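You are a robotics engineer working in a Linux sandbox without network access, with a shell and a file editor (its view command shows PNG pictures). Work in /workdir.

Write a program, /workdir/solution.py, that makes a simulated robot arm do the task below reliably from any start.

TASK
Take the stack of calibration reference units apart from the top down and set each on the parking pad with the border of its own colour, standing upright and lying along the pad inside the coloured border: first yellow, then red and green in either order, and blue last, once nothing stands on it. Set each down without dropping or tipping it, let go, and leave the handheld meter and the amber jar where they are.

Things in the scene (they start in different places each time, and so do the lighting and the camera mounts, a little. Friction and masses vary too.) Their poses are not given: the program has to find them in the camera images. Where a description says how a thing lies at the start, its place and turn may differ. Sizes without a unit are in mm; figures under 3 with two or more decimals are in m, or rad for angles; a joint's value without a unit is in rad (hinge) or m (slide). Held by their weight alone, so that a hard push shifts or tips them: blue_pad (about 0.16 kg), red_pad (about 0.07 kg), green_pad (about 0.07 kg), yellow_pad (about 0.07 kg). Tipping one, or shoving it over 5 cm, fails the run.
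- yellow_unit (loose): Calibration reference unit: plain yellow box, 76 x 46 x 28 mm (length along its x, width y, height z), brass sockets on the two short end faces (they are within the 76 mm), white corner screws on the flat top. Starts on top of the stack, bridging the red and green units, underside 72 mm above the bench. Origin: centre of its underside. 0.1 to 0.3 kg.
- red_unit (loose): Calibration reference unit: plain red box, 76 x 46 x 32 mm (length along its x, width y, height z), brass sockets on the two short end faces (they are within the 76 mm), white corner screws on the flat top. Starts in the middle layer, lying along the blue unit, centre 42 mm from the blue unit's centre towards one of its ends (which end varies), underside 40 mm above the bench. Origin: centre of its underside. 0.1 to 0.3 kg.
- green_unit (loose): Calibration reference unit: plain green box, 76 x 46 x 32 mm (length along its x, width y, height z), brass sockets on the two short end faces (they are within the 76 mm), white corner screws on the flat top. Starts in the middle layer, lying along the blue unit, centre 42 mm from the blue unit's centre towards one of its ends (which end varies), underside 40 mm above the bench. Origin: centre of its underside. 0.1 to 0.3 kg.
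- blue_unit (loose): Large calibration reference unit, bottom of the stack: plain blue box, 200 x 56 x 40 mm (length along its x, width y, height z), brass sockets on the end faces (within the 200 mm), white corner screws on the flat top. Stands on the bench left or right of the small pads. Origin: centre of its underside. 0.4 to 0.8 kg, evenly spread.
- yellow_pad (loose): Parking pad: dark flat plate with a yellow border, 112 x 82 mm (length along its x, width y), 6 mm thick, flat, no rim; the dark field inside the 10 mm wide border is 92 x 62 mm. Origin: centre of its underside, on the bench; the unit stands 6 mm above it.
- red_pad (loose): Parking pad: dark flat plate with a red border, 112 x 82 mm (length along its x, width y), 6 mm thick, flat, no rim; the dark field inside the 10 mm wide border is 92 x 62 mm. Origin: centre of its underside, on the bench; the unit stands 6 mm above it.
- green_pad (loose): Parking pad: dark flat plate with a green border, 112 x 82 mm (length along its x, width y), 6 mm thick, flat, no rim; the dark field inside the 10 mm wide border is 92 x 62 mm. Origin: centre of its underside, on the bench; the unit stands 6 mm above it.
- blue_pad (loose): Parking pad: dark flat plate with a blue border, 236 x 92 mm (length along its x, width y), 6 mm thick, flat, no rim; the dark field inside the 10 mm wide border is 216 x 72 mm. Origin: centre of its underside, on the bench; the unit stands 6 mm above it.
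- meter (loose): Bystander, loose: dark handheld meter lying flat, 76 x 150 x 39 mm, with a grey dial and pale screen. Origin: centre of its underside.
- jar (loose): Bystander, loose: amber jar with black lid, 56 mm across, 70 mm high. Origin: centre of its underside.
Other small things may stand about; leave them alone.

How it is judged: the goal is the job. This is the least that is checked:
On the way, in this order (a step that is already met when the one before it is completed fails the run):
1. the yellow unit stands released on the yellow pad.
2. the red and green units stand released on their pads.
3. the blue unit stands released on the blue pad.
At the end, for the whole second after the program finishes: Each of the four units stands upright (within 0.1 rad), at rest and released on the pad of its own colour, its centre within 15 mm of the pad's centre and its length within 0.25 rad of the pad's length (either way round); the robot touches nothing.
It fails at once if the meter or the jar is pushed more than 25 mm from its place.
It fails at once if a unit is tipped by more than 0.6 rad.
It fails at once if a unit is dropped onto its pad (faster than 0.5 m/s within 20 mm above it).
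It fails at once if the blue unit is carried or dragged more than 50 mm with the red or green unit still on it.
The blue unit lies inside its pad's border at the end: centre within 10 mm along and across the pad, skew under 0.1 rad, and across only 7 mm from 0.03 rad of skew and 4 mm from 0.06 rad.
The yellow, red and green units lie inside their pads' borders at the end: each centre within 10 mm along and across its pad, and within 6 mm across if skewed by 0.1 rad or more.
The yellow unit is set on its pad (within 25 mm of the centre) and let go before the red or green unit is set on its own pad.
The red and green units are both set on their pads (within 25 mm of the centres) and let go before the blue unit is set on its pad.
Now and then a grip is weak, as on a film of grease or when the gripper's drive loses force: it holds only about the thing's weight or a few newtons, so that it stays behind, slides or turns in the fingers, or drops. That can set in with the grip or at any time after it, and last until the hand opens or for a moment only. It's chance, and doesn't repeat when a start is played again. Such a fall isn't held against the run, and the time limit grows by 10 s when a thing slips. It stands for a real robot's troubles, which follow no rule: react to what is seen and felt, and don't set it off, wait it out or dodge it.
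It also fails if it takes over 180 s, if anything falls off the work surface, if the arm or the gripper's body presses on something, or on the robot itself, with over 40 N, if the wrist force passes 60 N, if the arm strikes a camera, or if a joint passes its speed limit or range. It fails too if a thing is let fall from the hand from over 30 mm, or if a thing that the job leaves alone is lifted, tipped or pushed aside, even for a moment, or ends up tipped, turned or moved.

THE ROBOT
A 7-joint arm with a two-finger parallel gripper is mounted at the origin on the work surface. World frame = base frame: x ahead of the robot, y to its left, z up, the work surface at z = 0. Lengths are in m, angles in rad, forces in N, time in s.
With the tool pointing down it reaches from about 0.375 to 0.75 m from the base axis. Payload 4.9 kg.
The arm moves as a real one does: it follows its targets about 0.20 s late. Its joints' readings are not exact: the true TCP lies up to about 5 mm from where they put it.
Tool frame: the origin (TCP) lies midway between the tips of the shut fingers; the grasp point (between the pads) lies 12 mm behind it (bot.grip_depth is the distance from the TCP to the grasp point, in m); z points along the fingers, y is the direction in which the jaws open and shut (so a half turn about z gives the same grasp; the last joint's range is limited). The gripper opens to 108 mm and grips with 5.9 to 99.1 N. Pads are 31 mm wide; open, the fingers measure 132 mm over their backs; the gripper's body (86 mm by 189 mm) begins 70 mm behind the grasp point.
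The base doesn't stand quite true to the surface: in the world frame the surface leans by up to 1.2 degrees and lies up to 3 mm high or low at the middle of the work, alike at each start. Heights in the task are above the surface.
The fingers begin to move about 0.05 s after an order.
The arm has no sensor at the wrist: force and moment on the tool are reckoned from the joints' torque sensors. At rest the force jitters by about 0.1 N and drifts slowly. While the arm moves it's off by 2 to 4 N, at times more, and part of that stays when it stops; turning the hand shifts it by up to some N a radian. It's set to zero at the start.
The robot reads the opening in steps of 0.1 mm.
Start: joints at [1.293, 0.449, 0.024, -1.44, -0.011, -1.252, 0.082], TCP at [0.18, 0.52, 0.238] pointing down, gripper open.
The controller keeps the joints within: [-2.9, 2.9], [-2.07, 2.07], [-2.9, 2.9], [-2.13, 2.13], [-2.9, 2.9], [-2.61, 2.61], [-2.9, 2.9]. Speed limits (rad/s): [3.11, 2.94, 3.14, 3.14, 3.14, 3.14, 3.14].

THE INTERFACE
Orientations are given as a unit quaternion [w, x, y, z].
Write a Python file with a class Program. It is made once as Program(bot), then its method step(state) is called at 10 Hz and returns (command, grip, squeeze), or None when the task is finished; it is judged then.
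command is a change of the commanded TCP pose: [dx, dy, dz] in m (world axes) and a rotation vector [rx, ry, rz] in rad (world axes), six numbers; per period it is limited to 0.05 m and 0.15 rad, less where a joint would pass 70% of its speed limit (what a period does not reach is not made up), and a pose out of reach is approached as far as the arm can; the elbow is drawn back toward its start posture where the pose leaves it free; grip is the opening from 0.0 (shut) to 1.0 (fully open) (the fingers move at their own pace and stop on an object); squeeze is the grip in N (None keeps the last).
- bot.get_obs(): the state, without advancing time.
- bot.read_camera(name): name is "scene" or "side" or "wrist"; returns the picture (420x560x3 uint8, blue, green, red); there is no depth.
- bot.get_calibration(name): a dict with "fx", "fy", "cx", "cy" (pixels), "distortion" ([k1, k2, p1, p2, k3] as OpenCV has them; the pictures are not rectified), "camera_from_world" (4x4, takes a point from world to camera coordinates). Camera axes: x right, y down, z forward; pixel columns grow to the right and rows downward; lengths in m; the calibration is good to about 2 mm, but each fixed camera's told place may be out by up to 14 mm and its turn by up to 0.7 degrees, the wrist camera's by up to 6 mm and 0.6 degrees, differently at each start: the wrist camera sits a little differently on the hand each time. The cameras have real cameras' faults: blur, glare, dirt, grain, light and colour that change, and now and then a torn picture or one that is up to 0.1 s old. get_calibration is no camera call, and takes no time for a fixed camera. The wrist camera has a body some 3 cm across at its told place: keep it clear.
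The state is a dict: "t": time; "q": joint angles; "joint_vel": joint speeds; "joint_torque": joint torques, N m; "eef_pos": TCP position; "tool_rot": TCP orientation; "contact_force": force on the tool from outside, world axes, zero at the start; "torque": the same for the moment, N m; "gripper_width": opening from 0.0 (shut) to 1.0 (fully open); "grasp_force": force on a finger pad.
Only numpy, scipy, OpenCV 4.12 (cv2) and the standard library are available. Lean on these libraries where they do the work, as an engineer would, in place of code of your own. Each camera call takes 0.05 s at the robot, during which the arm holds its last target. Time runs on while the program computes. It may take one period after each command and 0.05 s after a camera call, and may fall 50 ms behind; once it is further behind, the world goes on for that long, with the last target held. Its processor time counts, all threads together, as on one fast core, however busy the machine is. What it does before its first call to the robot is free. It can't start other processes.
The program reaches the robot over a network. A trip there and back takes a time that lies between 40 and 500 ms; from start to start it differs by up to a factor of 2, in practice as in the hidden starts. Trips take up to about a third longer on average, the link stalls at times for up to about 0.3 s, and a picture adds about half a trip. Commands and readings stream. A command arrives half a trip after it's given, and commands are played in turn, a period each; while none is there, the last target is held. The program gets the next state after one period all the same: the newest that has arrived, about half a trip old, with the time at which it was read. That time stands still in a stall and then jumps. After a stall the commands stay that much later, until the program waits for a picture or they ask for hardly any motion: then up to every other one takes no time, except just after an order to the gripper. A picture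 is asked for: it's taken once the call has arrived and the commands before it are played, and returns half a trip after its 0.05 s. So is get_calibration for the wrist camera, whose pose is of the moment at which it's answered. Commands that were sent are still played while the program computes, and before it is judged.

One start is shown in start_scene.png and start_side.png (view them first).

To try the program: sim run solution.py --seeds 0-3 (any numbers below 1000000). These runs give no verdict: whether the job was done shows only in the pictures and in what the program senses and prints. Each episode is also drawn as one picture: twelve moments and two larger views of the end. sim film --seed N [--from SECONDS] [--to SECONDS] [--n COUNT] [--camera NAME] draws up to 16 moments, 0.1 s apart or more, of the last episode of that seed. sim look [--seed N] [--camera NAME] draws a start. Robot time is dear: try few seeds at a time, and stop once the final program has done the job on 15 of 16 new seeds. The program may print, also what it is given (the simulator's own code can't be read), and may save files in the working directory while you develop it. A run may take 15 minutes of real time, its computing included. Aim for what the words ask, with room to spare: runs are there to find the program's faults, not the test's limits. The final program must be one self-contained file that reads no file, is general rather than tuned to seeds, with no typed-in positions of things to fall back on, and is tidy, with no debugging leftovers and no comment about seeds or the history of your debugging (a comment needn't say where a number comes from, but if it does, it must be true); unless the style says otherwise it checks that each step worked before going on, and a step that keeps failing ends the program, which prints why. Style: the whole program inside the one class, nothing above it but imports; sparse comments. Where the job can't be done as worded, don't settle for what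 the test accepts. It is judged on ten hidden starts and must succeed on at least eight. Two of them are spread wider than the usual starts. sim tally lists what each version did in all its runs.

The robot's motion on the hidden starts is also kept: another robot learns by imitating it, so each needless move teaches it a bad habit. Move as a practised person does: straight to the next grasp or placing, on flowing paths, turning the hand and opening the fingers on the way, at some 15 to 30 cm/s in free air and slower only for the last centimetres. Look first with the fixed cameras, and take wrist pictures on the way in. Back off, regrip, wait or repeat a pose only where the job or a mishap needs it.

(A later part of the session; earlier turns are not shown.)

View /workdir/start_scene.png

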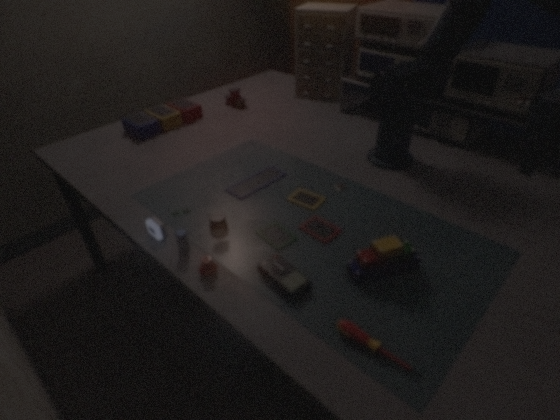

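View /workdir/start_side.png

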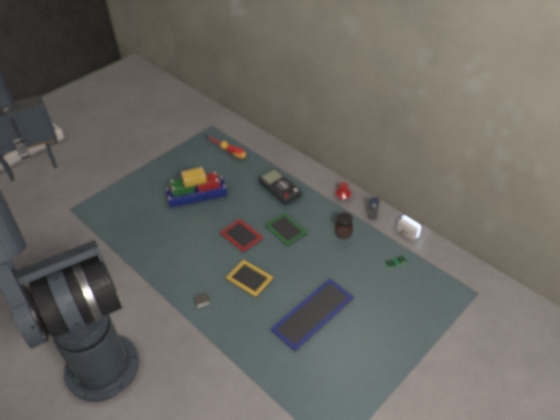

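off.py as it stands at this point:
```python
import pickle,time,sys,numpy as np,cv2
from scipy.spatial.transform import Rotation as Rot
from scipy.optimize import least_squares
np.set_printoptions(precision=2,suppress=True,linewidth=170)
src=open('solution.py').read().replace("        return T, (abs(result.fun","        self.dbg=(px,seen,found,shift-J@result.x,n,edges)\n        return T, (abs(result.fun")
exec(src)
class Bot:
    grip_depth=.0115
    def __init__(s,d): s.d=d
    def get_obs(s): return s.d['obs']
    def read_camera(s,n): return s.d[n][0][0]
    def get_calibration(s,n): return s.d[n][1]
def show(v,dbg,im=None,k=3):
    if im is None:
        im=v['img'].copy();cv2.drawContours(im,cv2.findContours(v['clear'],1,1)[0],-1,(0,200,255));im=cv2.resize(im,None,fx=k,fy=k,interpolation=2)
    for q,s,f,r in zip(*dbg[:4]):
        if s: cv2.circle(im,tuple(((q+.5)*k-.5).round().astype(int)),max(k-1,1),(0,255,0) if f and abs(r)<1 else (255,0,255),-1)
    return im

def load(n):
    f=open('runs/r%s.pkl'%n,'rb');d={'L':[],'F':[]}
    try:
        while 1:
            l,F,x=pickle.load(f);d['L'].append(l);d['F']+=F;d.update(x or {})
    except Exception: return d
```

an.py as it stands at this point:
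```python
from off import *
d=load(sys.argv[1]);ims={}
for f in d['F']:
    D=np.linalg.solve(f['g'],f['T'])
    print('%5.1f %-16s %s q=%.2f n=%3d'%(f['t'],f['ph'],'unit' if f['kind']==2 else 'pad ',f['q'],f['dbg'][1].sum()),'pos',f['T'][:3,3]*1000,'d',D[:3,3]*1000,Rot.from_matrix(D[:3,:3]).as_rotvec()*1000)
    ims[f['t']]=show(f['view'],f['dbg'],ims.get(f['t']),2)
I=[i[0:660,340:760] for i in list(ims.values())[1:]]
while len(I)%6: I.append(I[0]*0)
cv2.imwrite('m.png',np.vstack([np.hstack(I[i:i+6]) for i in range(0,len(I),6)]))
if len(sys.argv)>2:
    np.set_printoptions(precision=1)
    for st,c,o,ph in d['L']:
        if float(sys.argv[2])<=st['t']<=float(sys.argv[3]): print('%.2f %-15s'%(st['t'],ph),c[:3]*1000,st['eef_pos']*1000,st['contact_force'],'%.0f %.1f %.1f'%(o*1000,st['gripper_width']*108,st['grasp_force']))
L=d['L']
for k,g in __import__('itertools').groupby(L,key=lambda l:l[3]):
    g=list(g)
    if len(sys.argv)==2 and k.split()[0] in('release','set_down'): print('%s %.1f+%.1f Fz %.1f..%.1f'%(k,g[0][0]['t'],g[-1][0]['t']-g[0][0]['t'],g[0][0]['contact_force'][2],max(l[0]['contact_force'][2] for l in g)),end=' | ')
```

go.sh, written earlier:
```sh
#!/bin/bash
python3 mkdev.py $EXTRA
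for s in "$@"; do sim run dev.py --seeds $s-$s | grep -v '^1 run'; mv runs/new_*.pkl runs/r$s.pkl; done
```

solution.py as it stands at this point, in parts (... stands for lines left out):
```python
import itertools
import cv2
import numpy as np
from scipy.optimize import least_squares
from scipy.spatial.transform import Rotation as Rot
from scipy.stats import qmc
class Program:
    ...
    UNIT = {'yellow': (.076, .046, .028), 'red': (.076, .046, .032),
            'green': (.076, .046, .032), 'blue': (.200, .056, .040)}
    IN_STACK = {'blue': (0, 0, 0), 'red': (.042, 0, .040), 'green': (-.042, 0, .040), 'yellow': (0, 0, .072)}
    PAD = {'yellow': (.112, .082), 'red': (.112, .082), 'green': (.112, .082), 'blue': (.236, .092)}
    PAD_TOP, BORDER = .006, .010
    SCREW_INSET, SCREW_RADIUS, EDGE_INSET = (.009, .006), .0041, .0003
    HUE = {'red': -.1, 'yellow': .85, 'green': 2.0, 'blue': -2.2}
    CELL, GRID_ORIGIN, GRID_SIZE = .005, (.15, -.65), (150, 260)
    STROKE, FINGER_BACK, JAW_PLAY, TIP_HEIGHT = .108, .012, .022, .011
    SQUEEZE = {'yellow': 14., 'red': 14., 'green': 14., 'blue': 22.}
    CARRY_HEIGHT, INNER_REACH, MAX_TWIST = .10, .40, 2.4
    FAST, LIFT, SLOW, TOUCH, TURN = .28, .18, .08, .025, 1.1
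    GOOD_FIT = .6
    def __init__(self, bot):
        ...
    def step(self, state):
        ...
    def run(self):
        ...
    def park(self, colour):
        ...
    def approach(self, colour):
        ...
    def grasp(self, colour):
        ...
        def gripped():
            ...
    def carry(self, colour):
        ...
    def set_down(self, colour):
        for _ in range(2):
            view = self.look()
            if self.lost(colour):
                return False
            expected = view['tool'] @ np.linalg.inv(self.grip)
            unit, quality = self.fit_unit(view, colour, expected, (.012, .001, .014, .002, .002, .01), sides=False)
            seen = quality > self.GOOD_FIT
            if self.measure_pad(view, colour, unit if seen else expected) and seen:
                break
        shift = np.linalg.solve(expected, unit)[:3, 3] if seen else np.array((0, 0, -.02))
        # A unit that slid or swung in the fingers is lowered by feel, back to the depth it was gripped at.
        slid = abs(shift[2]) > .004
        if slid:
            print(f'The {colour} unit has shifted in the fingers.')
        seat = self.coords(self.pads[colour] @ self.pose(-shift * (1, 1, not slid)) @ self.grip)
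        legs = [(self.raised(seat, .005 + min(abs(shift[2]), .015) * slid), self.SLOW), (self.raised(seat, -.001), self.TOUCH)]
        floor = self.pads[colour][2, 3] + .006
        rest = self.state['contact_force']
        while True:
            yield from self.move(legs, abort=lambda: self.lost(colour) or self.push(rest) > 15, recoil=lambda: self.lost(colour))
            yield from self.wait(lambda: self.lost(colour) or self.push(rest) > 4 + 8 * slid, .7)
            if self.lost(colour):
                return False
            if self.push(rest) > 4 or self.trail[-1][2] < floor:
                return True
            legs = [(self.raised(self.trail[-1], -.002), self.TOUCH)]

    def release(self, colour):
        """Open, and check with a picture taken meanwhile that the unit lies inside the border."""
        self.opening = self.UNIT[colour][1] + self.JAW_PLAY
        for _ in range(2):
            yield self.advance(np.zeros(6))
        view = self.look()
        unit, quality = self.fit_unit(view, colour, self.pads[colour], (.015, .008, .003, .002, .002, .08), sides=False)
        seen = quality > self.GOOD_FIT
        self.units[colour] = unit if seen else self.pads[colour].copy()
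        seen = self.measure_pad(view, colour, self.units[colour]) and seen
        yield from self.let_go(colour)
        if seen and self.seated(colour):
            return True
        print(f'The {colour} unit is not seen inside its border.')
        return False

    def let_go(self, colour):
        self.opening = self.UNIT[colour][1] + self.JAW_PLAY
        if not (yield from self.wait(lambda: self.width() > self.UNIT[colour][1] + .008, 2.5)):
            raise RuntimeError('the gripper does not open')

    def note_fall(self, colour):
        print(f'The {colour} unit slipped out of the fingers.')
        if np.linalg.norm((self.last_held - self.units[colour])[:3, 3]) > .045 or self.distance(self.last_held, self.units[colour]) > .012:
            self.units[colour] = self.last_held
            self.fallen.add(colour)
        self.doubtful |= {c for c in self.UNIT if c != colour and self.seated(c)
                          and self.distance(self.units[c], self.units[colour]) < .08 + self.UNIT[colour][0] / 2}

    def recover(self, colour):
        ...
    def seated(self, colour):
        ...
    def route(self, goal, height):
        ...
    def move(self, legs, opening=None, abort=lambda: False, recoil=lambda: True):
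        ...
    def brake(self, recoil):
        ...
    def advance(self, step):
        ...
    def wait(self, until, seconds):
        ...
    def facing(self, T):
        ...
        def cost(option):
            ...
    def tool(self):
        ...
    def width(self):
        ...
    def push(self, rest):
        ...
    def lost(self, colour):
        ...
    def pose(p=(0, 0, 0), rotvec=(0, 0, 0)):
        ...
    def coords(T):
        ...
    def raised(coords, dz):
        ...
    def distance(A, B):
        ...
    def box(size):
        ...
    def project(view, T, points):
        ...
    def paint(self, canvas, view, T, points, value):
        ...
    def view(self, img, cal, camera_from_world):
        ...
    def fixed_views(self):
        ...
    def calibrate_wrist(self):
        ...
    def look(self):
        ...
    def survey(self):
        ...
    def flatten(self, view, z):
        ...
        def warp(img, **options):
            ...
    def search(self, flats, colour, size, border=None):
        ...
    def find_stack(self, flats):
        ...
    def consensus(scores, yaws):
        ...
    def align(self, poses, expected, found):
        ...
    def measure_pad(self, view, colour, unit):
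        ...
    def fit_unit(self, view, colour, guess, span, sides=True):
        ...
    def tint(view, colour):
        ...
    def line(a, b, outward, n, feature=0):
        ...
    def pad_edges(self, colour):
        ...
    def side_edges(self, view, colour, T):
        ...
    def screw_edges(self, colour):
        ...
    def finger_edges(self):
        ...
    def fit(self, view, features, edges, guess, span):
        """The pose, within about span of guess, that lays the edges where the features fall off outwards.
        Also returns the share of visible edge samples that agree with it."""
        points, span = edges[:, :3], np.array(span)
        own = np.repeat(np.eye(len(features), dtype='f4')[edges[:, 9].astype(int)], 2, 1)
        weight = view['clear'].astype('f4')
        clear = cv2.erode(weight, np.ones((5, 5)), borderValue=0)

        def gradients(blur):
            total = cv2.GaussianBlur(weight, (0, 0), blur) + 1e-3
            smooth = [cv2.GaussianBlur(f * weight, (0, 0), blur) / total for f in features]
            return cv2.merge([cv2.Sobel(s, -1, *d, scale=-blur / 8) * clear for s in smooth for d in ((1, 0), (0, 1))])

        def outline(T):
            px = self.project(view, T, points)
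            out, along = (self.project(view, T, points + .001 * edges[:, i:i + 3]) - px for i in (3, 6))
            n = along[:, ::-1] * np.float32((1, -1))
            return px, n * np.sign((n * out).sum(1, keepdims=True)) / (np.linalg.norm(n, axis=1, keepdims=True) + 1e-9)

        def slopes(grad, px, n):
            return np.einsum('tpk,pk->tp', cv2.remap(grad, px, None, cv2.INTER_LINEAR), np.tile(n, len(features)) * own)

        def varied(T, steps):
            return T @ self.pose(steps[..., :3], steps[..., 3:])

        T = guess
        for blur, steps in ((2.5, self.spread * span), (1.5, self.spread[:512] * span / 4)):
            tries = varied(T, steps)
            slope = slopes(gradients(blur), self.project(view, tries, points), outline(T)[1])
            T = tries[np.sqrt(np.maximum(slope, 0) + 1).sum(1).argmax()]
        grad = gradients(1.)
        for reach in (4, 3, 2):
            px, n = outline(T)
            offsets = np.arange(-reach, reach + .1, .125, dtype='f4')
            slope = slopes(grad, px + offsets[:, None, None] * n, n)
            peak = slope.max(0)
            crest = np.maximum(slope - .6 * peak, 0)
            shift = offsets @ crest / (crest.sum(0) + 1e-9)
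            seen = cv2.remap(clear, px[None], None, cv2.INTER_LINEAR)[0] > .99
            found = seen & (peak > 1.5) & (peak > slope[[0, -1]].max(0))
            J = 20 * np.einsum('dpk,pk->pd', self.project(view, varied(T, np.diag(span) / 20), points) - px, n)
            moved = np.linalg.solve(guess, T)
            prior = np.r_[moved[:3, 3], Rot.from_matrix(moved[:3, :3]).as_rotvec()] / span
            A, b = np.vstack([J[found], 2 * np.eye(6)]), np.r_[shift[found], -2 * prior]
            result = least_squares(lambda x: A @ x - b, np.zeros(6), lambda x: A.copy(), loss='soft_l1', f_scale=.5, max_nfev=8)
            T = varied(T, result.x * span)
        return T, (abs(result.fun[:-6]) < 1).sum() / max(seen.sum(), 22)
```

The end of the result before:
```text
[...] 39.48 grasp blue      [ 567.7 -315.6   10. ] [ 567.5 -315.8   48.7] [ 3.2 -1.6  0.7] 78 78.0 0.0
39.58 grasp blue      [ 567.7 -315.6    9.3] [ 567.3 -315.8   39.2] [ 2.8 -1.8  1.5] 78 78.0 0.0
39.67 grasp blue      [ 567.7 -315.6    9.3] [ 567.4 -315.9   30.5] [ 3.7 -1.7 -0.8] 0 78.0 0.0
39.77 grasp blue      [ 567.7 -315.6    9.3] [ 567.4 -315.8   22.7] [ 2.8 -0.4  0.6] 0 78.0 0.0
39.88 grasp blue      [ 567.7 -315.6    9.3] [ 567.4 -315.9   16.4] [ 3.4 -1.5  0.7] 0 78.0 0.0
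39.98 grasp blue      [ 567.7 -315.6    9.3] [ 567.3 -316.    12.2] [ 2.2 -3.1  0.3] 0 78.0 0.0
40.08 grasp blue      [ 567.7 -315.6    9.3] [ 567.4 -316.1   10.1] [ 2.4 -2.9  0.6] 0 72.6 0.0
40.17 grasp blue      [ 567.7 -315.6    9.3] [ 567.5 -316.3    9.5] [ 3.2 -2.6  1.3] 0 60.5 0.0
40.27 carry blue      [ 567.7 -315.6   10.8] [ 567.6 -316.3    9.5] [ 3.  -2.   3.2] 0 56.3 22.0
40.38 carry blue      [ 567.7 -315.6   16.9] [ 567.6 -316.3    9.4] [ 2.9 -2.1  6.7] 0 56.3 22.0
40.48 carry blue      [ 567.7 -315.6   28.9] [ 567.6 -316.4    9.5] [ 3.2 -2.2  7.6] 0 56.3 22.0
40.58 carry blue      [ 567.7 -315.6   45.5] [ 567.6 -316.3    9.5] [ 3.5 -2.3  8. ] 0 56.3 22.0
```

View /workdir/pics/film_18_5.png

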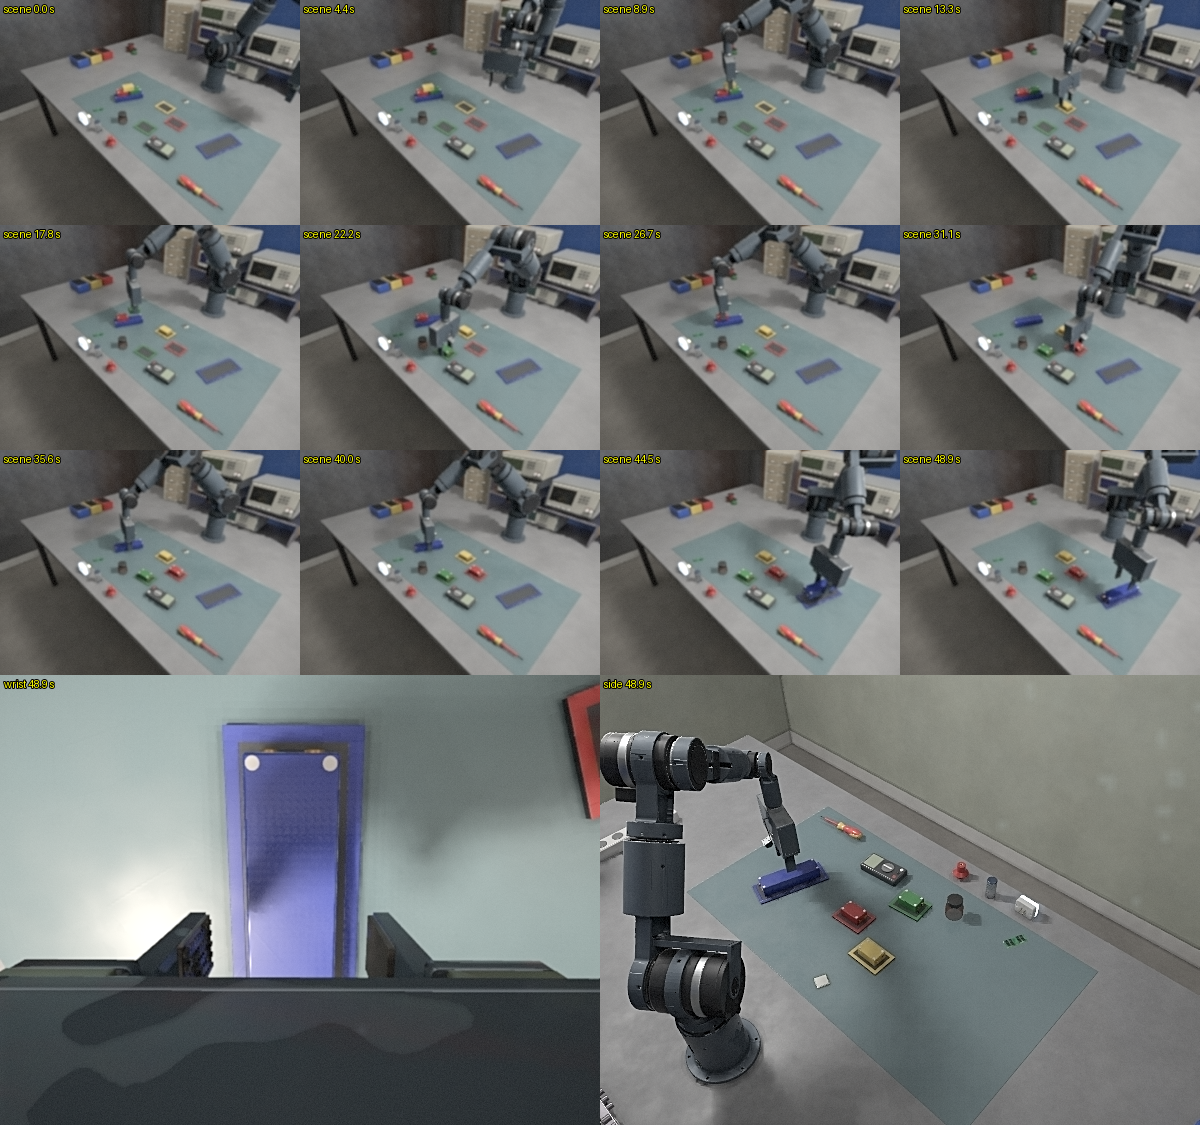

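```bash
cd /workdir; cat > ed.py <<'E'
s=open('solution.py').read()
def rep(a,b):
    global s
    assert s.count(a)==1,a
    s=s.replace(a,b)
def between(a,b,new):
    global s
    i=s.index(a);j=s.index(b,i);s=s[:i]+new+s[j:]
def save(): open('solution.py','w').write(s)
E
python3 - <<'E'
from ed import *
rep("(self.raised(seat, -.001), self.TOUCH)","(seat, self.TOUCH)")
rep("slid = abs(shift[2]) > .004","slid = not -.003 < shift[2] < .006")
rep("""        if np.linalg.norm((self.last_held - self.units[colour])[:3, 3]) > .045 or self.distance(self.last_held, self.units[colour]) > .012:
""","""        self.opening = self.UNIT[colour][1] + self.JAW_PLAY
        if (abs(self.last_held - self.units[colour])[:3, 3] > (.01, .01, .05)).any():
""")
save()
E
cat > sm.py <<'E'
from off import *
import itertools
for n in sys.argv[1:]:
    d=load(n);F=d['F'];L=d['L']
    print(n,'minq %.2f'%min(f['q'] for f in F),'nfit',len(F),'| inhand dz',np.array([np.linalg.solve(f['g'],f['T'])[2,3]*1000 for f in F if f['ph'].startswith('set') and f['kind']==2]),
      '| pad dxy',np.array([np.linalg.norm((f['g']-f['T'])[:2,3])*1000 for f in F if f['ph'].startswith('set') and f['kind']==1]).round(),
      '| set_down s',np.array([(lambda g:g[-1][0]['t']-g[0][0]['t'])(list(g)) for k,g in itertools.groupby(L,key=lambda l:l[3]) if k.startswith('set')]),
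      '| Fz',np.array([max(l[0]['contact_force'][2] for l in g) for k,g in itertools.groupby(L,key=lambda l:l[3]) if k.startswith('rel')]).round(),'q7 %.2f'%max(abs(l[0]['q'][6]) for l in L))
E
./go.sh 0 3 4 11 10 8; python3 sm.py 0 3 4 11 10 8
```

```text
seed 0: ran (74.87 s, 1.66 s of it while the program computed)
  peaks (forces smoothed over 0.04 s; joint_speed as a share of its limit): {'wrist_N': 28.09, 'joint_speed': 0.27}
  printed:
    The yellow unit is not seen inside its border.
    The red unit has shifted in the fingers.
    The red unit is not seen inside its border.
    The green unit has shifted in the fingers.
    The green unit is not seen inside its border.
    The blue unit has shifted in the fingers.
    The blue unit is not seen inside its border.
    The blue unit has shifted in the fingers.
    The blue unit is not seen inside its border.
    The blue unit is not where it was expected.
    The grasp of the blue unit failed.
    Stopped: the blue unit is not on its pad after six tries
seed 0 drawn, picture: /workdir/pics/film_20_0.png
seed 3: ran (45.64 s, 0.86 s of it while the program computed)
  peaks (forces smoothed over 0.04 s; joint_speed as a share of its limit): {'wrist_N': 30.76, 'joint_speed': 0.31}
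  printed:
      13.3 yellow rel mm [ 0.3 -0.5 -0.4] skew -0.006 True
      22.1 red rel mm [-0.5 -0.3 -0.4] skew -0.009 True
      33.0 green rel mm [-0.   0.6  0.5] skew -0.001 True
      43.2 blue rel mm [-0.4  1.   1. ] skew -0.001 True
    All four units are parked.
seed 3 drawn, picture: /workdir/pics/film_21_3.png
seed 4: ran (43.48 s, 0.53 s of it while the program computed)
  peaks (forces smoothed over 0.04 s; joint_speed as a share of its limit): {'wrist_N': 18.66, 'joint_speed': 0.45}
  printed:
      11.1 yellow rel mm [-0.1  0.7 -0.5] skew -0.023 True
      20.5 red rel mm [-0.2 -0.  -0.7] skew -0.005 True
      29.9 green rel mm [-0.2  0.1 -0.4] skew -0.002 True
      41.1 blue rel mm [ 0.6 -0.6  0.6] skew -0.006 True
    All four units are parked.
seed 4 drawn, picture: /workdir/pics/film_22_4.png
seed 11: ran (41.8 s, 1.19 s of it while the program computed)
  peaks (forces smoothed over 0.04 s; joint_speed as a share of its limit): {'wrist_N': 28.42, 'joint_speed': 0.42}
  printed:
      12.1 yellow rel mm [ 0.2 -0.2 -1.2] skew -0.007 True
      20.7 red rel mm [ 0.3 -0.5 -0.6] skew -0.006 True
      29.4 green rel mm [ 0.3  0.6 -1. ] skew -0.003 True
      39.5 blue rel mm [-0.  -1.1  0.9] skew -0.002 True
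    All four units are parked.
seed 11 drawn, picture: /workdir/pics/film_23_11.png
seed 10: ran (43.43 s, 0.95 s of it while the program computed)
  peaks (forces smoothed over 0.04 s; joint_speed as a share of its limit): {'wrist_N': 36.4, 'joint_speed': 0.23}
  printed:
      11.8 yellow rel mm [ 1.3  0.1 -0.9] skew -0.004 True
      21.2 green rel mm [1.2 0.3 0.4] skew -0.001 True
      30.8 red rel mm [ 1.5  0.4 -0.7] skew -0.000 True
      41.1 blue rel mm [ 1.1 -0.6  1. ] skew -0.009 True
    All four units are parked.
seed 10 drawn, picture: /workdir/pics/film_24_10.png
seed 8: ran (43.13 s, 0.52 s of it while the program computed)
  peaks (forces smoothed over 0.04 s; joint_speed as a share of its limit): {'wrist_N': 19.66, 'joint_speed': 0.43}
  printed:
      12.2 yellow rel mm [ 0.5 -0.1 -0.6] skew -0.012 True
      21.4 red rel mm [ 0.3  0.6 -0.6] skew -0.008 True
      30.2 green rel mm [-0.4 -0.8  0. ] skew -0.011 True
      40.8 blue rel mm [-0.  -1.   0.4] skew -0.001 True
    All four units are parked.
seed 8 drawn, picture: /workdir/pics/film_25_8.png
0 minq 0.38 nfit 63 | inhand dz [ 5.28  1.44  1.26  5.64  5.72  4.54  4.57 14.28 13.51] | pad dxy [1. 1. 0. 2. 1. 2. 1. 0. 1.] | set_down s [1.31 4.02 6.35 3.72 6.93] | Fz [25.  6. 10.  7. -6.] q7 1.59
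3 minq 0.96 nfit 21 | inhand dz [0.32 0.57 2.7  3.21] | pad dxy [6. 5. 1. 3.] | set_down s [2.95 1.74 1.6  1.85] | Fz [12. 10. 23.  7.] q7 2.40
4 minq 0.80 nfit 21 | inhand dz [0.83 3.24 3.45 4.97] | pad dxy [12.  1.  0.  2.] | set_down s [1.83 1.51 1.51 1.63] | Fz [ 5. 13. 15. 18.] q7 1.65
11 minq 0.86 nfit 21 | inhand dz [-1.12  2.54  4.98  4.73] | pad dxy [6. 3. 4. 2.] | set_down s [2.54 1.53 1.55 1.83] | Fz [16.  4. 29.  9.] q7 1.66
10 minq 0.81 nfit 21 | inhand dz [ 0.73  3.16 -0.    1.56] | pad dxy [4. 3. 3. 2.] | set_down s [2.79 1.62 1.59 1.61] | Fz [ 7. 20. 11. 35.] q7 1.61
8 minq 0.91 nfit 21 | inhand dz [-0.49  2.53  2.91  4.33] | pad dxy [0. 2. 3. 1.] | set_down s [2.85 1.56 1.44 1.75] | Fz [ 5. 15. 11.  9.] q7 1.47
```

```bash
cd /workdir; python3 an.py 0; python3 -c "
import cv2;i=cv2.imread('m.png');print(i.shape);cv2.imwrite('m.png',i[:1980])"
```

View /workdir/m.png

```text
  0.0                  pad  q=0.96 n= 82 pos [-4.27  1.64 -3.42] d [-4.27  1.64 -3.42] [  0.09  -0.02 -12.31]
  5.0 approach yellow  unit q=0.75 n= 65 pos [634.43 144.67  77.41] d [ 0.   -0.    5.41] [  0.01   0.01 -44.87]
  8.3 set_down yellow  unit q=0.79 n= 24 pos [536.27 151.43  36.49] d [ 2.69 -0.9   5.28] [ 0.03  0.01 -0.76]
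  8.3 set_down yellow  pad  q=0.65 n= 54 pos [533.69 150.7   12.46] d [0.71 1.03 6.46] [  0.    -0.01 -23.01]
  9.9 release yellow   unit q=0.67 n= 24 pos [534.48 150.31  13.35] d [-0.28 -0.84  0.9 ] [  0.01  -0.   -12.03]
  9.9 release yellow   pad  q=0.58 n= 65 pos [533.99 149.58  11.96] d [-1.07 -0.44 -0.5 ] [ 0.   -0.01 20.19]
 11.2 approach yellow  unit q=0.75 n= 88 pos [533.6  150.6   13.04] d [ 0.16  0.91 -0.32] [-0.01 -0.05 12.5 ]
 11.2 approach yellow  pad  q=0.70 n=115 pos [532.94 148.37   8.37] d [-2.4   0.45 -4.09] [-0.01 -0.06 -2.28]
 12.8 approach red     unit q=0.78 n= 88 pos [638.43 187.04  43.99] d [ 0.49 -2.4   3.99] [-0.01 -0.   41.28]
 16.8 set_down red     unit q=0.57 n= 23 pos [537.97 -21.11  36.6 ] d [ 0.11 -0.62  1.44] [ 0.02  0.01 -1.08]
 16.8 set_down red     pad  q=0.93 n= 55 pos [535.76 -21.11   8.62] d [0.15 1.   2.62] [  0.01   0.   -12.05]
 17.2 set_down red     unit q=0.59 n= 22 pos [537.92 -20.98  33.6 ] d [ 0.16 -0.67  1.26] [ 0.03  0.01 -0.74]
 17.2 set_down red     pad  q=0.93 n= 55 pos [535.35 -21.21   9.11] d [-0.09  0.41  0.5 ] [ 0.01 -0.   -0.07]
 21.2 release red      unit q=0.54 n= 24 pos [536.22 -21.63  10.13] d [-0.44 -0.86  1.02] [ 0.01 -0.   -7.26]
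 21.2 release red      pad  q=0.81 n= 59 pos [535.52 -21.14   9.14] d [ 0.06 -0.17  0.03] [ 0.    0.   -1.55]
 22.5 approach red     unit q=0.78 n= 88 pos [535.07 -20.38  11.05] d [0.84 0.26 1.93] [-0.02 -0.01 -4.31]
 22.5 approach red     pad  q=1.00 n=106 pos [534.39 -21.76   7.28] d [-0.59  1.14 -1.87] [-0.01 -0.05  0.68]
 24.3 approach green   unit q=0.75 n= 88 pos [637.15 103.45  38.17] d [ 0.91 -4.27 -1.83] [ 0.01 -0.01 39.73]
 28.2 set_down green   unit q=0.55 n= 22 pos [665.09 -49.6   40.8 ] d [ 1.07 -0.34  5.64] [ 0.02  0.   -0.94]
 28.2 set_down green   pad  q=1.00 n= 59 pos [665.18 -53.12   7.83] d [-1.88 -0.32  1.83] [ -0.01   0.   -10.71]
 28.6 set_down green   unit q=0.55 n= 22 pos [664.97 -49.93  37.94] d [ 1.1  -0.34  5.72] [ 0.02  0.   -0.93]
 28.6 set_down green   pad  q=1.00 n= 59 pos [664.72 -52.69   8.32] d [0.45 0.44 0.5 ] [-0.01 -0.    1.4 ]
 34.7 release green    unit q=0.58 n= 24 pos [665.46 -51.54  13.  ] d [ 1.12 -0.79  4.67] [ 0.01 -0.   -6.13]
 34.7 release green    pad  q=1.00 n= 58 pos [664.76 -52.52   8.21] d [ 0.16 -0.05 -0.11] [-0.02  0.01 -2.76]
 36.1 approach green   unit q=0.75 n= 88 pos [664.46 -51.34  10.16] d [1.36 0.2  1.84] [0.02 0.01 1.84]
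 36.1 approach green   pad  q=1.00 n=107 pos [664.06 -52.67   8.49] d [-0.12  0.71  0.28] [-0.   -0.04  0.55]
 38.0 approach blue    unit q=0.81 n= 54 pos [636.24 145.28   1.55] d [ 0.68 -1.78  1.55] [-0.   -0.02 20.5 ]
 42.8 set_down blue    unit q=0.50 n= 24 pos [ 618.6  -215.31   48.2 ] d [-1.53 -0.58  4.54] [ 0.04 -0.01 -4.31]
 42.8 set_down blue    pad  q=1.00 n= 28 pos [ 617.68 -216.59    6.72] d [-2.3  -0.16  0.72] [  0.01  -0.   -30.87]
 43.2 set_down blue    unit q=0.50 n= 24 pos [ 618.46 -215.77   45.54] d [-1.54 -0.58  4.57] [ 0.04 -0.01 -4.34]
 43.2 set_down blue    pad  q=1.00 n= 26 pos [ 617.67 -216.04    7.3 ] d [0.06 0.55 0.58] [ 0.01 -0.01  1.94]
 46.8 release blue     unit q=0.46 n= 24 pos [ 616.37 -218.08   12.17] d [-1.57 -1.84  4.88] [ 0.   -0.03  5.99]
 46.8 release blue     pad  q=1.00 n= 51 pos [ 617.71 -217.26    5.96] d [-0.13 -1.21 -1.33] [ 0.02 -0.07  7.71]
 48.2 approach blue    unit q=0.61 n= 54 pos [ 617.98 -217.41   -3.5 ] d [  0.12  -1.4  -10.79] [-0.01 -0.01 -2.91]
 48.2 approach blue    pad  q=0.97 n= 97 pos [ 616.76 -216.74    6.29] d [-0.87  0.65  0.33] [-0.01 -0.18  2.21]
 51.3 set_down blue    unit q=0.46 n= 24 pos [ 614.94 -217.55   51.17] d [-1.86 -0.54 14.28] [ 0.03 -0.01 -7.95]
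 51.3 set_down blue    pad  q=1.00 n= 36 pos [ 616.94 -216.41    5.58] d [ 0.23  0.3  -0.71] [ 0.01 -0.03 -4.41]
 51.7 set_down blue    unit q=0.50 n= 24 pos [ 615.03 -217.97   55.06] d [-1.77 -1.01 13.51] [ 0.04 -0.01 -4.01]
 51.7 set_down blue    pad  q=1.00 n= 27 pos [ 617.48 -216.32    7.91] d [0.55 0.01 2.33] [ 0.   -0.01 -3.2 ]
 58.4 release blue     unit q=0.42 n= 24 pos [ 616.94 -220.49   12.25] d [-1.11 -4.05  4.35] [ 0.   -0.03  3.2 ]
 58.4 release blue     pad  q=0.86 n= 56 pos [ 617.9  -217.17    6.02] d [ 0.3  -0.9  -1.89] [-0.01 -0.06  4.97]
 59.8 approach blue    unit q=0.38 n= 52 pos [ 616.6  -221.73   15.44] d [-1.63 -5.23  7.53] [ 0.   -0.02 27.11]
 60.2 approach blue    unit q=0.43 n= 53 pos [ 617.08 -221.62   14.76] d [-1.14 -5.19  6.85] [ 0.   -0.01 26.13]
 61.9 recover blue     unit q=0.56 n= 88 pos [ 626.58 -215.09   -0.95] d [-6.72 11.13 -0.95] [  45.94 -214.19   -8.18]
 61.9 recover blue     unit q=0.59 n= 88 pos [ 617.16 -216.1     6.87] d [-7.6   0.85  9.62] [ -6.75 152.11 -14.45]
 61.9 recover blue     unit q=0.64 n= 78 pos [ 626.76 -224.73   48.83] d [-8.1   1.58 13.83] [ -20.62 -229.65    8.53]
 61.9 recover blue     unit q=0.62 n= 78 pos [ 626.82 -224.69   49.13] d [0.13 0.02 0.27] [ 0.04 -1.93 -0.95]
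 61.9 recover blue     unit q=0.48 n= 88 pos [ 636.33 -223.52   50.94] d [-14.06  -1.29 -19.06] [-27.77 275.61 -39.81]
 61.9 recover blue     unit q=0.49 n= 88 pos [ 636.08 -223.43   51.2 ] d [-0.3   0.11  0.19] [ 3.64 16.75 -1.2 ]
 63.6 recover blue     unit q=0.72 n= 50 pos [ 615.39 -226.46   47.23] d [-11.69   0.16   0.81] [ 15.62 110.11 -10.91]
 63.6 recover blue     pad  q=1.00 n= 51 pos [ 618.52 -217.03    6.42] d [0.63 0.05 0.4 ] [ 0.02 -0.02  4.45]
 69.8 recover blue     unit q=0.57 n= 88 pos [ 625.56 -213.1    -0.31] d [-7.52 13.2  -0.31] [  92.91 -207.42    0.98]
 69.8 recover blue     unit q=0.55 n= 88 pos [ 617.07 -214.71    7.7 ] d [-6.8   0.52  9.61] [-18.44 147.7  -17.79]
 69.8 recover blue     unit q=0.60 n= 82 pos [ 626.92 -225.88   51.37] d [-8.12  0.43 16.37] [ -18.33 -249.35    2.83]
 69.8 recover blue     unit q=0.59 n= 82 pos [ 626.97 -225.92   51.53] d [ 0.08 -0.05  0.15] [-1.3  -1.21 -0.18]
 69.8 recover blue     unit q=0.70 n= 60 pos [ 617.96 -226.15   63.36] d [-12.07   0.8   -6.64] [-13.13 -88.52  -6.74]
 69.8 recover blue     unit q=0.59 n= 82 pos [ 626.91 -225.78   51.53] d [  7.83  -0.86 -12.58] [  -1.88 -161.49    8.92]
 72.2 recover blue     unit q=0.43 n= 88 pos [ 618.84 -222.68   10.75] d [-10.63   4.1   10.75] [-128.12  -90.08  -27.99]
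 72.2 recover blue     unit q=0.45 n= 88 pos [ 618.9  -220.49   11.81] d [0.46 2.02 1.29] [66.94 -1.78  1.59]
 72.2 recover blue     unit q=0.59 n= 88 pos [ 622.82 -222.91   47.33] d [-6.75  3.21 12.33] [  -6.43 -213.48    8.01]
 72.2 recover blue     unit q=0.59 n= 88 pos [ 622.84 -222.95   47.34] d [ 0.01 -0.04  0.01] [-0.22 -0.38  0.42]
 72.2 recover blue     unit q=0.60 n= 88 pos [ 622.89 -222.85   47.58] d [-17.34  -0.04 -22.42] [  -5.7  -215.62    5.8 ]
 72.2 recover blue     unit q=0.59 n= 88 pos [ 622.85 -222.92   47.39] d [-0.09 -0.06 -0.17] [-0.61  1.42  0.61]
set_down yellow 7.9+1.3 Fz -2.2..-0.6 | release yellow 9.3+0.1 Fz 24.8..25.4 | set_down red 16.4+4.0 Fz -3.0..5.9 | release red 20.6+0.1 Fz 5.8..5.9 | set_down green 27.7+6.3 Fz -3.3..6.9 | release green 34.1+0.1 Fz 10.0..10.0 | set_down blue 42.4+3.7 Fz -6.5..1.7 | release blue 46.2+0.1 Fz 5.7..6.8 | set_down blue 50.7+6.9 Fz -8.4..-5.3 | release blue 57.8+0.1 Fz -6.1..-6.1 | (3300, 2520, 3)
```

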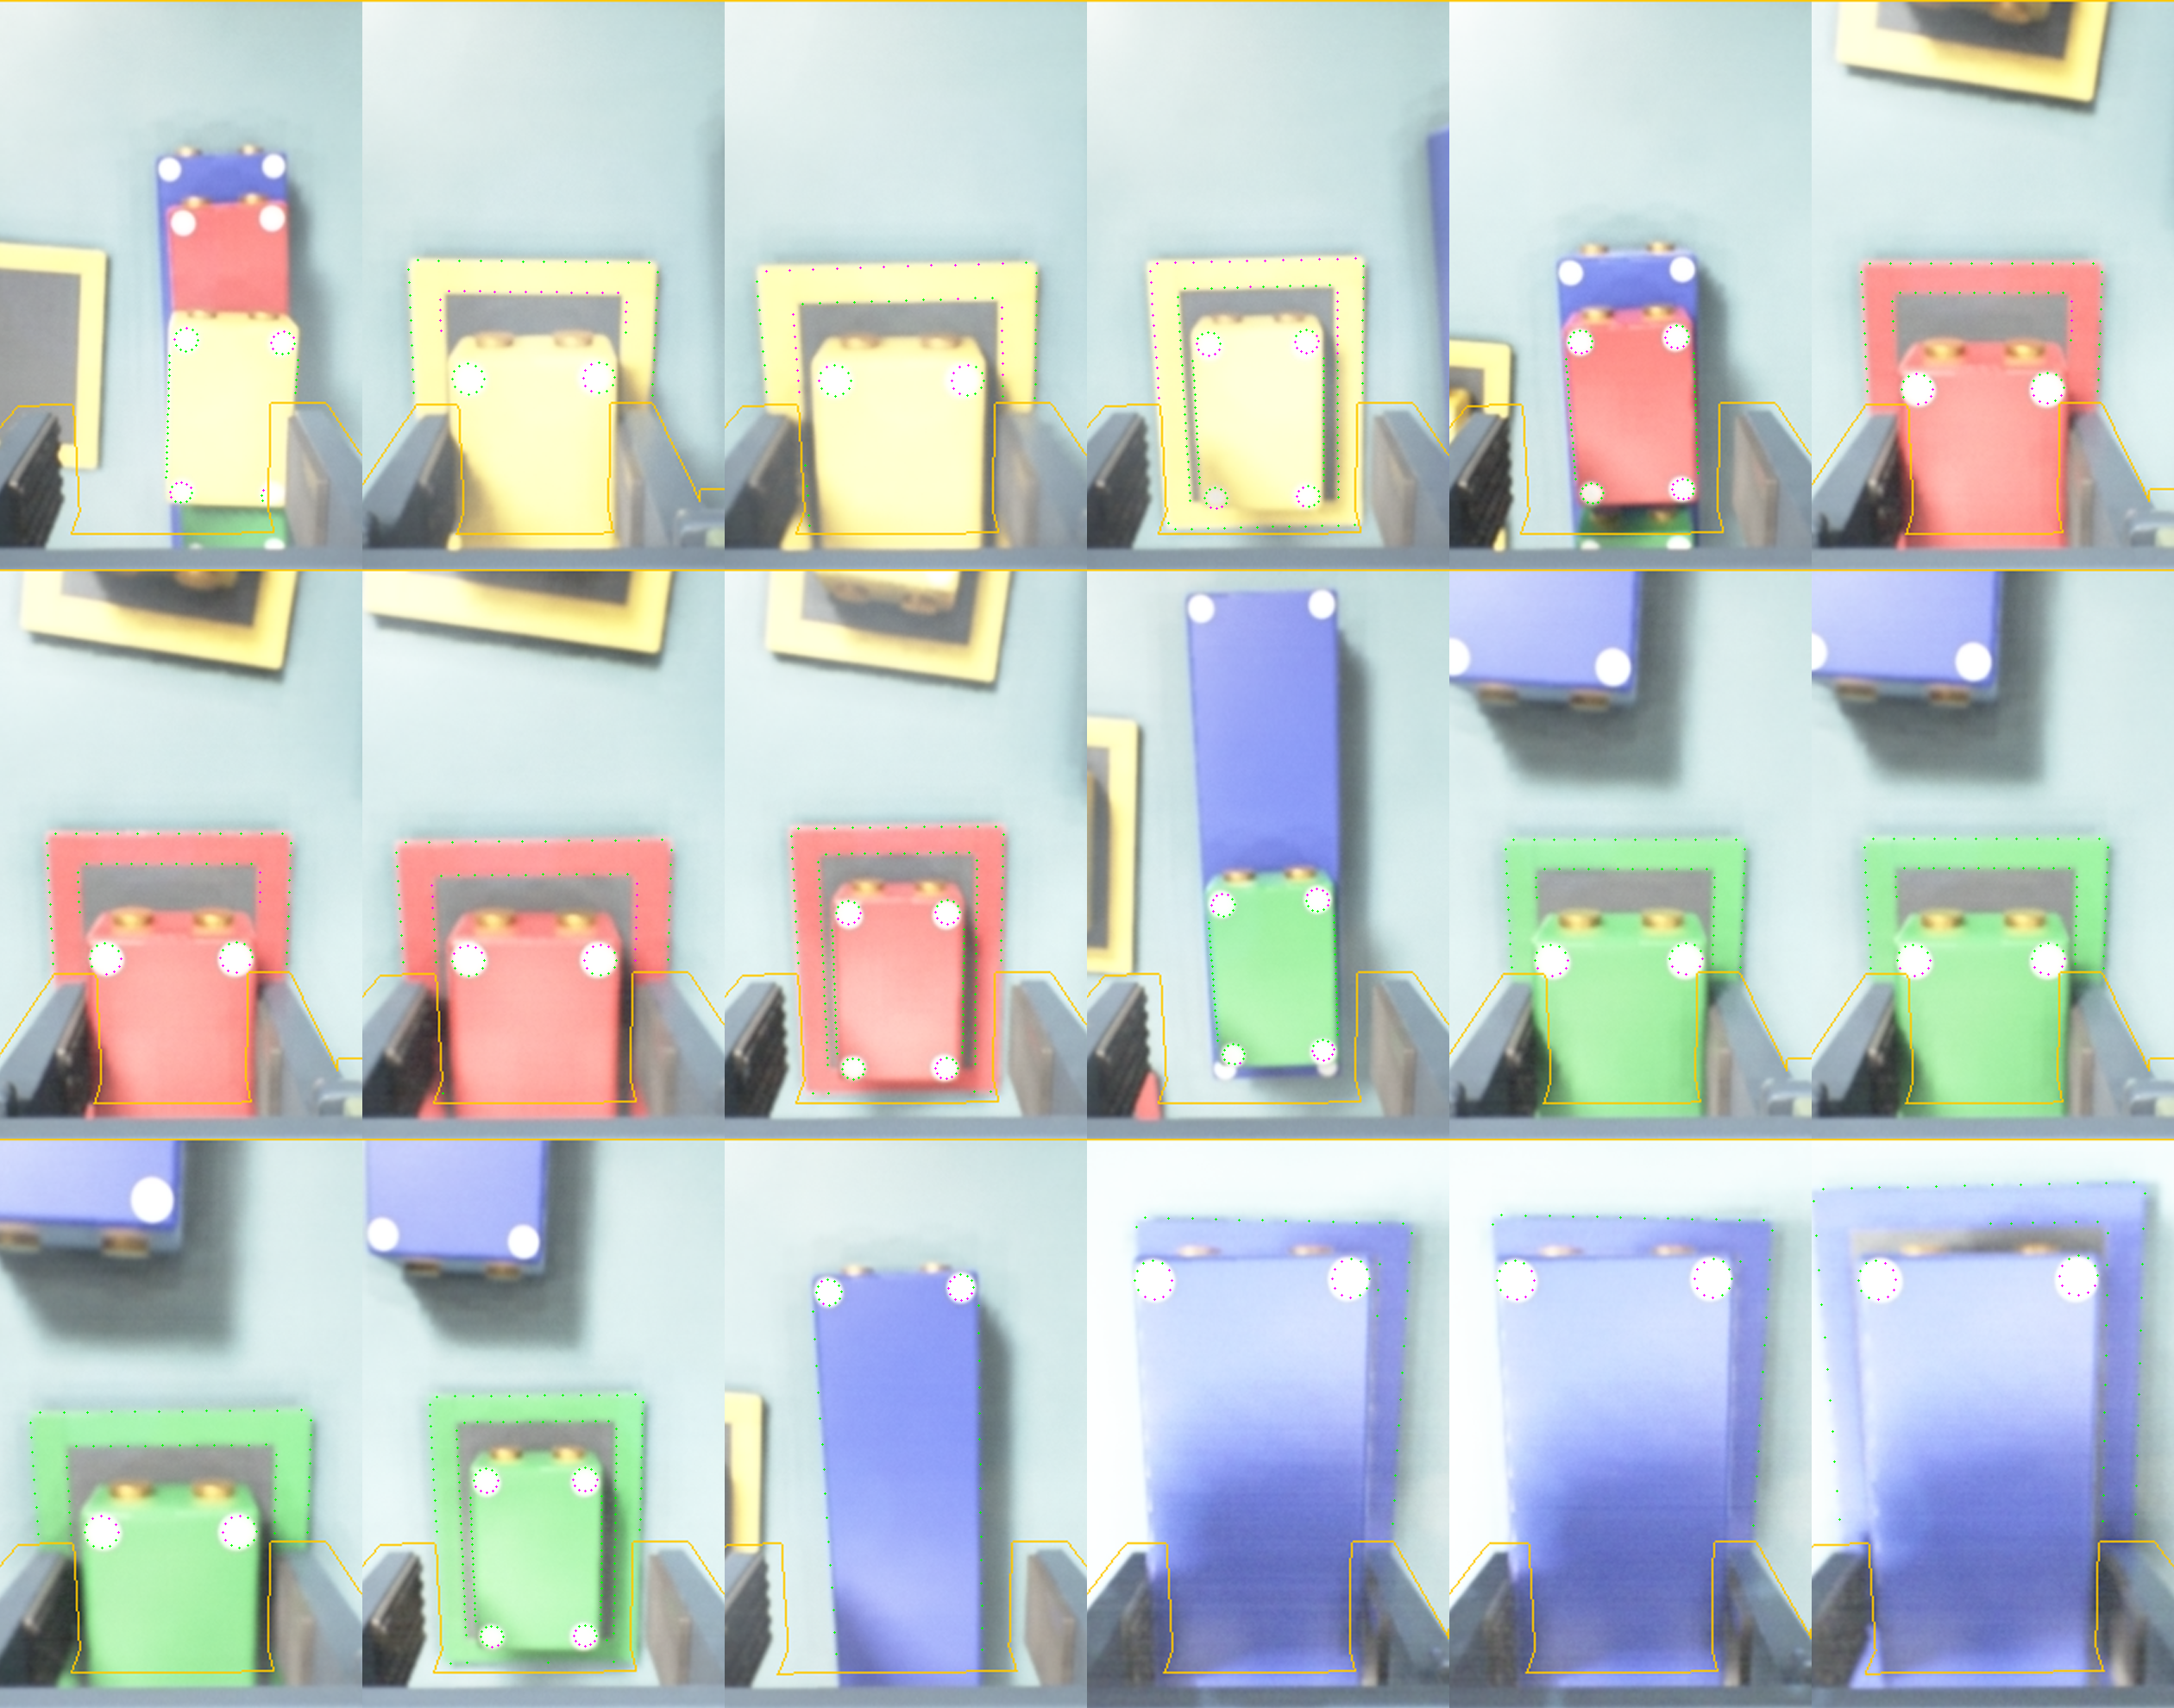

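```bash
cd /workdir; python3 - <<'E'
from ed import *
between("        for reach in (4, 3, 2):","        return T, (abs",'''        for reach in (4, 3, 3):
            px, n = outline(T)
            offsets = np.arange(-reach, reach + .1, .125, dtype='f4')
            slope = slopes(grad, px + offsets[:, None, None] * n, n)
            peak = slope.max(0)
            crest = np.maximum(slope - .6 * peak, 0)
            shift = offsets @ crest / (crest.sum(0) + 1e-9)
            seen = cv2.remap(clear, px[None], None, cv2.INTER_LINEAR)[0] > .99
            found = seen & (peak > 1.5) & (peak > slope[[0, -1]].max(0))
            # Besides the pose, each feature may have bloomed or shrunk by a pixel or so.
            J = np.c_[20 * np.einsum('dpk,pk->pd', self.project(view, varied(T, np.diag(span) / 20), points) - px, n), kind]
            moved = np.linalg.solve(guess, T)
            prior = np.r_[moved[:3, 3] / span[:3], Rot.from_matrix(moved[:3, :3]).as_rotvec() / span[3:], [0] * len(features)]
            A, b = np.vstack([J[found], np.eye(len(prior))]), np.r_[shift[found], -prior]
            result = least_squares(lambda x: A @ x - b, 0 * prior, lambda x: A.copy(), loss='soft_l1', f_scale=.7, max_nfev=8)
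            T = varied(T, result.x[:6] * span)
''')
rep("result.fun[:-6]","result.fun[:found.sum()]")
rep("        own = np.repeat(np.eye(len(features), dtype='f4')[edges[:, 9].astype(int)], 2, 1)\n","        kind = np.eye(len(features), dtype='f4')[edges[:, 9].astype(int)]\n")
rep("            return np.einsum('tpk,pk->tp', cv2.remap(grad, px, None, cv2.INTER_LINEAR), np.tile(n, len(features)) * own)",
"            direction = (kind[:, :, None] * n[:, None]).reshape(len(n), -1)\n            return np.einsum('tpk,pk->tp', cv2.remap(grad, px, None, cv2.INTER_LINEAR), direction)")
save()
E
cat > rp.py <<'E'
from off import *
for sd in sys.argv[1:]:
  d=load(sd);p=Program(Bot(d));p.calibrate_wrist();print('==',sd,'fingers',(np.linalg.solve(d['wrist'][1]['camera_from_world']@p.tool(),p.camera_from_tool)-d['F'][0]['T'])[:3,3]*1000)
  unit=None;pick=None
  for f in d['F'][1:]:
    v=f['view'];ph,c=f['ph'].split()
    if ph=='recover': continue
    if f['kind']==2:
        g=f['T'] if ph=='approach' and abs(f['g']-f['T'])[:2,3].max()<1e-9 and 0 else f['g']
        T,q=p.fit_unit(v,c,g,f['span'],sides=ph=='approach');unit=T,q,(T-f['T'])[2,3]
        if ph=='approach': pick=T[2,3],q
    else:
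        T,q=p.fit(v,[p.tint(v,c)],p.pad_edges(c),f['g'],f['span'])
        if ph=='set_down':
            L=[l for l in d['L'] if l[0]['t']>f['t']-.01];r=L[0][0]['contact_force'][2]
            zc=next((l[0]['eef_pos'][2] for l in L if l[0]['contact_force'][2]>r+4),0)
            zg=[l[0]['eef_pos'][2] for l in d['L'] if l[0]['t']<f['t'] and l[3].startswith('grasp')][-1]
            tip=v['tool'][2,3]-unit[0][2,3]
            print('%-7s q %.2f %.2f %.2f  pickz %.1f tip by pick %.1f by hand %.1f | padz %.1f contact-pred %.1f'%(c,pick[1],unit[1],q,pick[0]*1e3,(zg-pick[0])*1e3,tip*1e3,T[2,3]*1e3,(zc-T[2,3]-tip)*1e3),end='')
        elif ph=='release': print(' | rel',np.linalg.solve(T,unit[0])[:3,3]*1e3,'q %.2f %.2f'%(unit[1],q))
E
python3 rp.py 0 3 4 5 7 8 10 11
```

```text
== 0 fingers [-0.1  -0.01 -0.5 ]
yellow  q 0.91 0.88 1.00  pickz 74.7 tip by pick 14.1 by hand 12.7 | padz 6.8 contact-pred 0.9 | rel [-0.26 -0.51  0.54] q 0.92 0.97
red     q 0.97 1.00 0.98  pickz 42.8 tip by pick 12.4 by hand 11.9 | padz 5.5 contact-pred 0.8red     q 0.97 1.00 1.00  pickz 42.8 tip by pick 12.4 by hand 11.9 | padz 6.0 contact-pred 0.3 | rel [-0.58 -0.28  0.26] q 0.96 0.93
green   q 0.94 1.00 1.00  pickz 41.8 tip by pick 7.4 by hand 6.9 | padz 7.2 contact-pred 0.3green   q 0.94 1.00 0.98  pickz 41.8 tip by pick 7.4 by hand 6.9 | padz 7.7 contact-pred -0.2 | rel [ 0.07 -0.22  0.87] q 1.00 0.96
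blue    q 1.00 1.00 0.97  pickz 1.2 tip by pick 12.1 by hand 10.0 | padz 8.3 contact-pred -1.0blue    q 1.00 1.00 1.00  pickz 1.2 tip by pick 12.1 by hand 9.9 | padz 8.7 contact-pred -1.3 | rel [-1.47  0.27  1.61] q 1.00 0.88
blue    q 0.75 1.00 1.00  pickz 9.2 tip by pick -0.2 by hand 0.5 | padz 6.1 contact-pred 6.6blue    q 0.75 1.00 1.00  pickz 9.2 tip by pick -0.2 by hand 0.6 | padz 7.1 contact-pred 5.4 | rel [-1.78 -2.37  3.55] q 1.00 0.82
== 3 fingers [-0.13  0.   -0.59]
yellow  q 0.99 0.96 1.00  pickz 70.2 tip by pick 10.3 by hand 10.2 | padz 6.2 contact-pred -0.1 | rel [ 0.4  -0.51  0.14] q 1.00 1.00
red     q 1.00 1.00 1.00  pickz 37.5 tip by pick 10.9 by hand 10.5 | padz 7.2 contact-pred 0.7 | rel [-0.48 -0.3  -0.28] q 1.00 0.98
green   q 1.00 1.00 1.00  pickz 37.3 tip by pick 9.3 by hand 8.4 | padz 4.9 contact-pred 1.7 | rel [-0.02  0.66  0.59] q 1.00 0.98
blue    q 1.00 1.00 1.00  pickz -3.7 tip by pick 10.1 by hand 8.0 | padz 8.0 contact-pred 0.6 | rel [-0.35  0.97  0.57] q 1.00 1.00
== 4 fingers [-0.12 -0.02 -0.58]
yellow  q 1.00 0.96 1.00  pickz 74.7 tip by pick 10.7 by hand 10.2 | padz 6.3 contact-pred 3.1 | rel [-0.06  0.32  0.54] q 1.00 1.00
red     q 1.00 1.00 1.00  pickz 40.8 tip by pick 10.6 by hand 8.0 | padz 7.1 contact-pred 1.5 | rel [-0.28 -0.01 -0.82] q 1.00 1.00
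green   q 0.97 1.00 1.00  pickz 39.2 tip by pick 10.1 by hand 7.7 | padz 4.9 contact-pred 0.9 | rel [-0.23  0.1  -0.46] q 1.00 1.00
blue    q 1.00 1.00 0.86  pickz 0.3 tip by pick 8.8 by hand 6.2 | padz 5.5 contact-pred 0.4 | rel [ 0.57 -0.93 -0.78] q 1.00 1.00
== 5 fingers [-0.08 -0.   -0.38]
yellow  q 1.00 1.00 1.00  pickz 72.0 tip by pick 9.9 by hand 9.9 | padz 4.3 contact-pred 1.3 | rel [ 0.96 -0.05  0.1 ] q 1.00 1.00
green   q 0.97 1.00 1.00  pickz 37.8 tip by pick 8.9 by hand 7.5 | padz 6.6 contact-pred 1.8 | rel [0.88 1.17 0.41] q 1.00 1.00
red     q 1.00 1.00 1.00  pickz 38.5 tip by pick 9.4 by hand 7.6 | padz 5.5 contact-pred 1.9 | rel [ 0.66  0.69 -0.15] q 1.00 1.00
blue    q 1.00 1.00 1.00  pickz 0.3 tip by pick 9.2 by hand 8.6 | padz 8.6 contact-pred 0.8 | rel [-0.04  1.34  0.84] q 1.00 1.00
== 7 fingers [-0.17 -0.01 -0.75]
yellow  q 1.00 0.96 1.00  pickz 73.5 tip by pick 9.7 by hand 10.2 | padz 6.1 contact-pred -0.2 | rel [-0.18 -0.11 -0.25] q 0.96 1.00
red     q 1.00 1.00 1.00  pickz 41.1 tip by pick 10.1 by hand 10.1 | padz 4.5 contact-pred 0.7 | rel [-0.32 -0.26 -0.5 ] q 1.00 0.95
green   q 0.99 1.00 1.00  pickz 39.7 tip by pick 9.4 by hand 8.5 | padz 6.7 contact-pred 0.5 | rel [ 0.57 -0.5   0.06] q 1.00 0.97
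blue    q 1.00 1.00 1.00  pickz -0.9 tip by pick 9.8 by hand 8.2 | padz 8.0 contact-pred 0.9 | rel [-0.02  0.46  0.85] q 1.00 1.00
== 8 fingers [-0.15 -0.01 -0.62]
yellow  q 0.97 0.92 0.93  pickz 74.4 tip by pick 10.5 by hand 10.3 | padz 7.4 contact-pred 0.3 | rel [ 0.72 -0.04  0.58] q 0.88 0.97
red     q 0.97 1.00 1.00  pickz 39.9 tip by pick 10.3 by hand 8.7 | padz 4.0 contact-pred 1.7 | rel [ 0.27  0.67 -0.31] q 1.00 0.98
green   q 1.00 1.00 1.00  pickz 42.3 tip by pick 8.8 by hand 8.0 | padz 7.2 contact-pred 2.2 | rel [-0.36 -0.8   0.13] q 1.00 0.98
blue    q 1.00 1.00 1.00  pickz 1.0 tip by pick 9.1 by hand 6.7 | padz 6.0 contact-pred 0.1 | rel [-0.09 -1.12 -0.57] q 1.00 1.00
== 10 fingers [-0.12 -0.02 -0.51]
yellow  q 0.97 0.96 0.98  pickz 72.5 tip by pick 11.5 by hand 9.8 | padz 5.6 contact-pred 1.4 | rel [ 1.42  0.06 -0.13] q 1.00 0.98
green   q 1.00 1.00 1.00  pickz 42.6 tip by pick 8.6 by hand 7.8 | padz 3.3 contact-pred 1.6 | rel [1.2  0.37 0.81] q 1.00 1.00
red     q 0.95 1.00 1.00  pickz 40.3 tip by pick 13.0 by hand 11.1 | padz 6.9 contact-pred 1.8 | rel [1.56 0.46 0.07] q 1.00 1.00
blue    q 1.00 1.00 1.00  pickz 1.5 tip by pick 12.4 by hand 9.7 | padz 5.0 contact-pred 2.5 | rel [ 1.16 -0.65  0.05] q 1.00 1.00
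== 11 fingers [-0.12 -0.01 -0.46]
yellow  q 0.97 1.00 1.00  pickz 74.6 tip by pick 11.8 by hand 11.6 | padz 3.9 contact-pred 1.0 | rel [ 0.23 -0.25 -0.33] q 1.00 0.98
red     q 0.95 1.00 1.00  pickz 39.6 tip by pick 10.6 by hand 8.5 | padz 6.8 contact-pred 0.9 | rel [ 0.19 -0.51 -0.75] q 1.00 1.00
green   q 1.00 1.00 1.00  pickz 41.7 tip by pick 7.3 by hand 6.0 | padz 3.2 contact-pred 1.7 | rel [ 0.29  0.59 -1.04] q 1.00 1.00
blue    q 1.00 1.00 1.00  pickz 1.6 tip by pick 9.0 by hand 6.3 | padz 4.5 contact-pred 0.8 | rel [-0.03 -1.11  0.72] q 1.00 1.00
```

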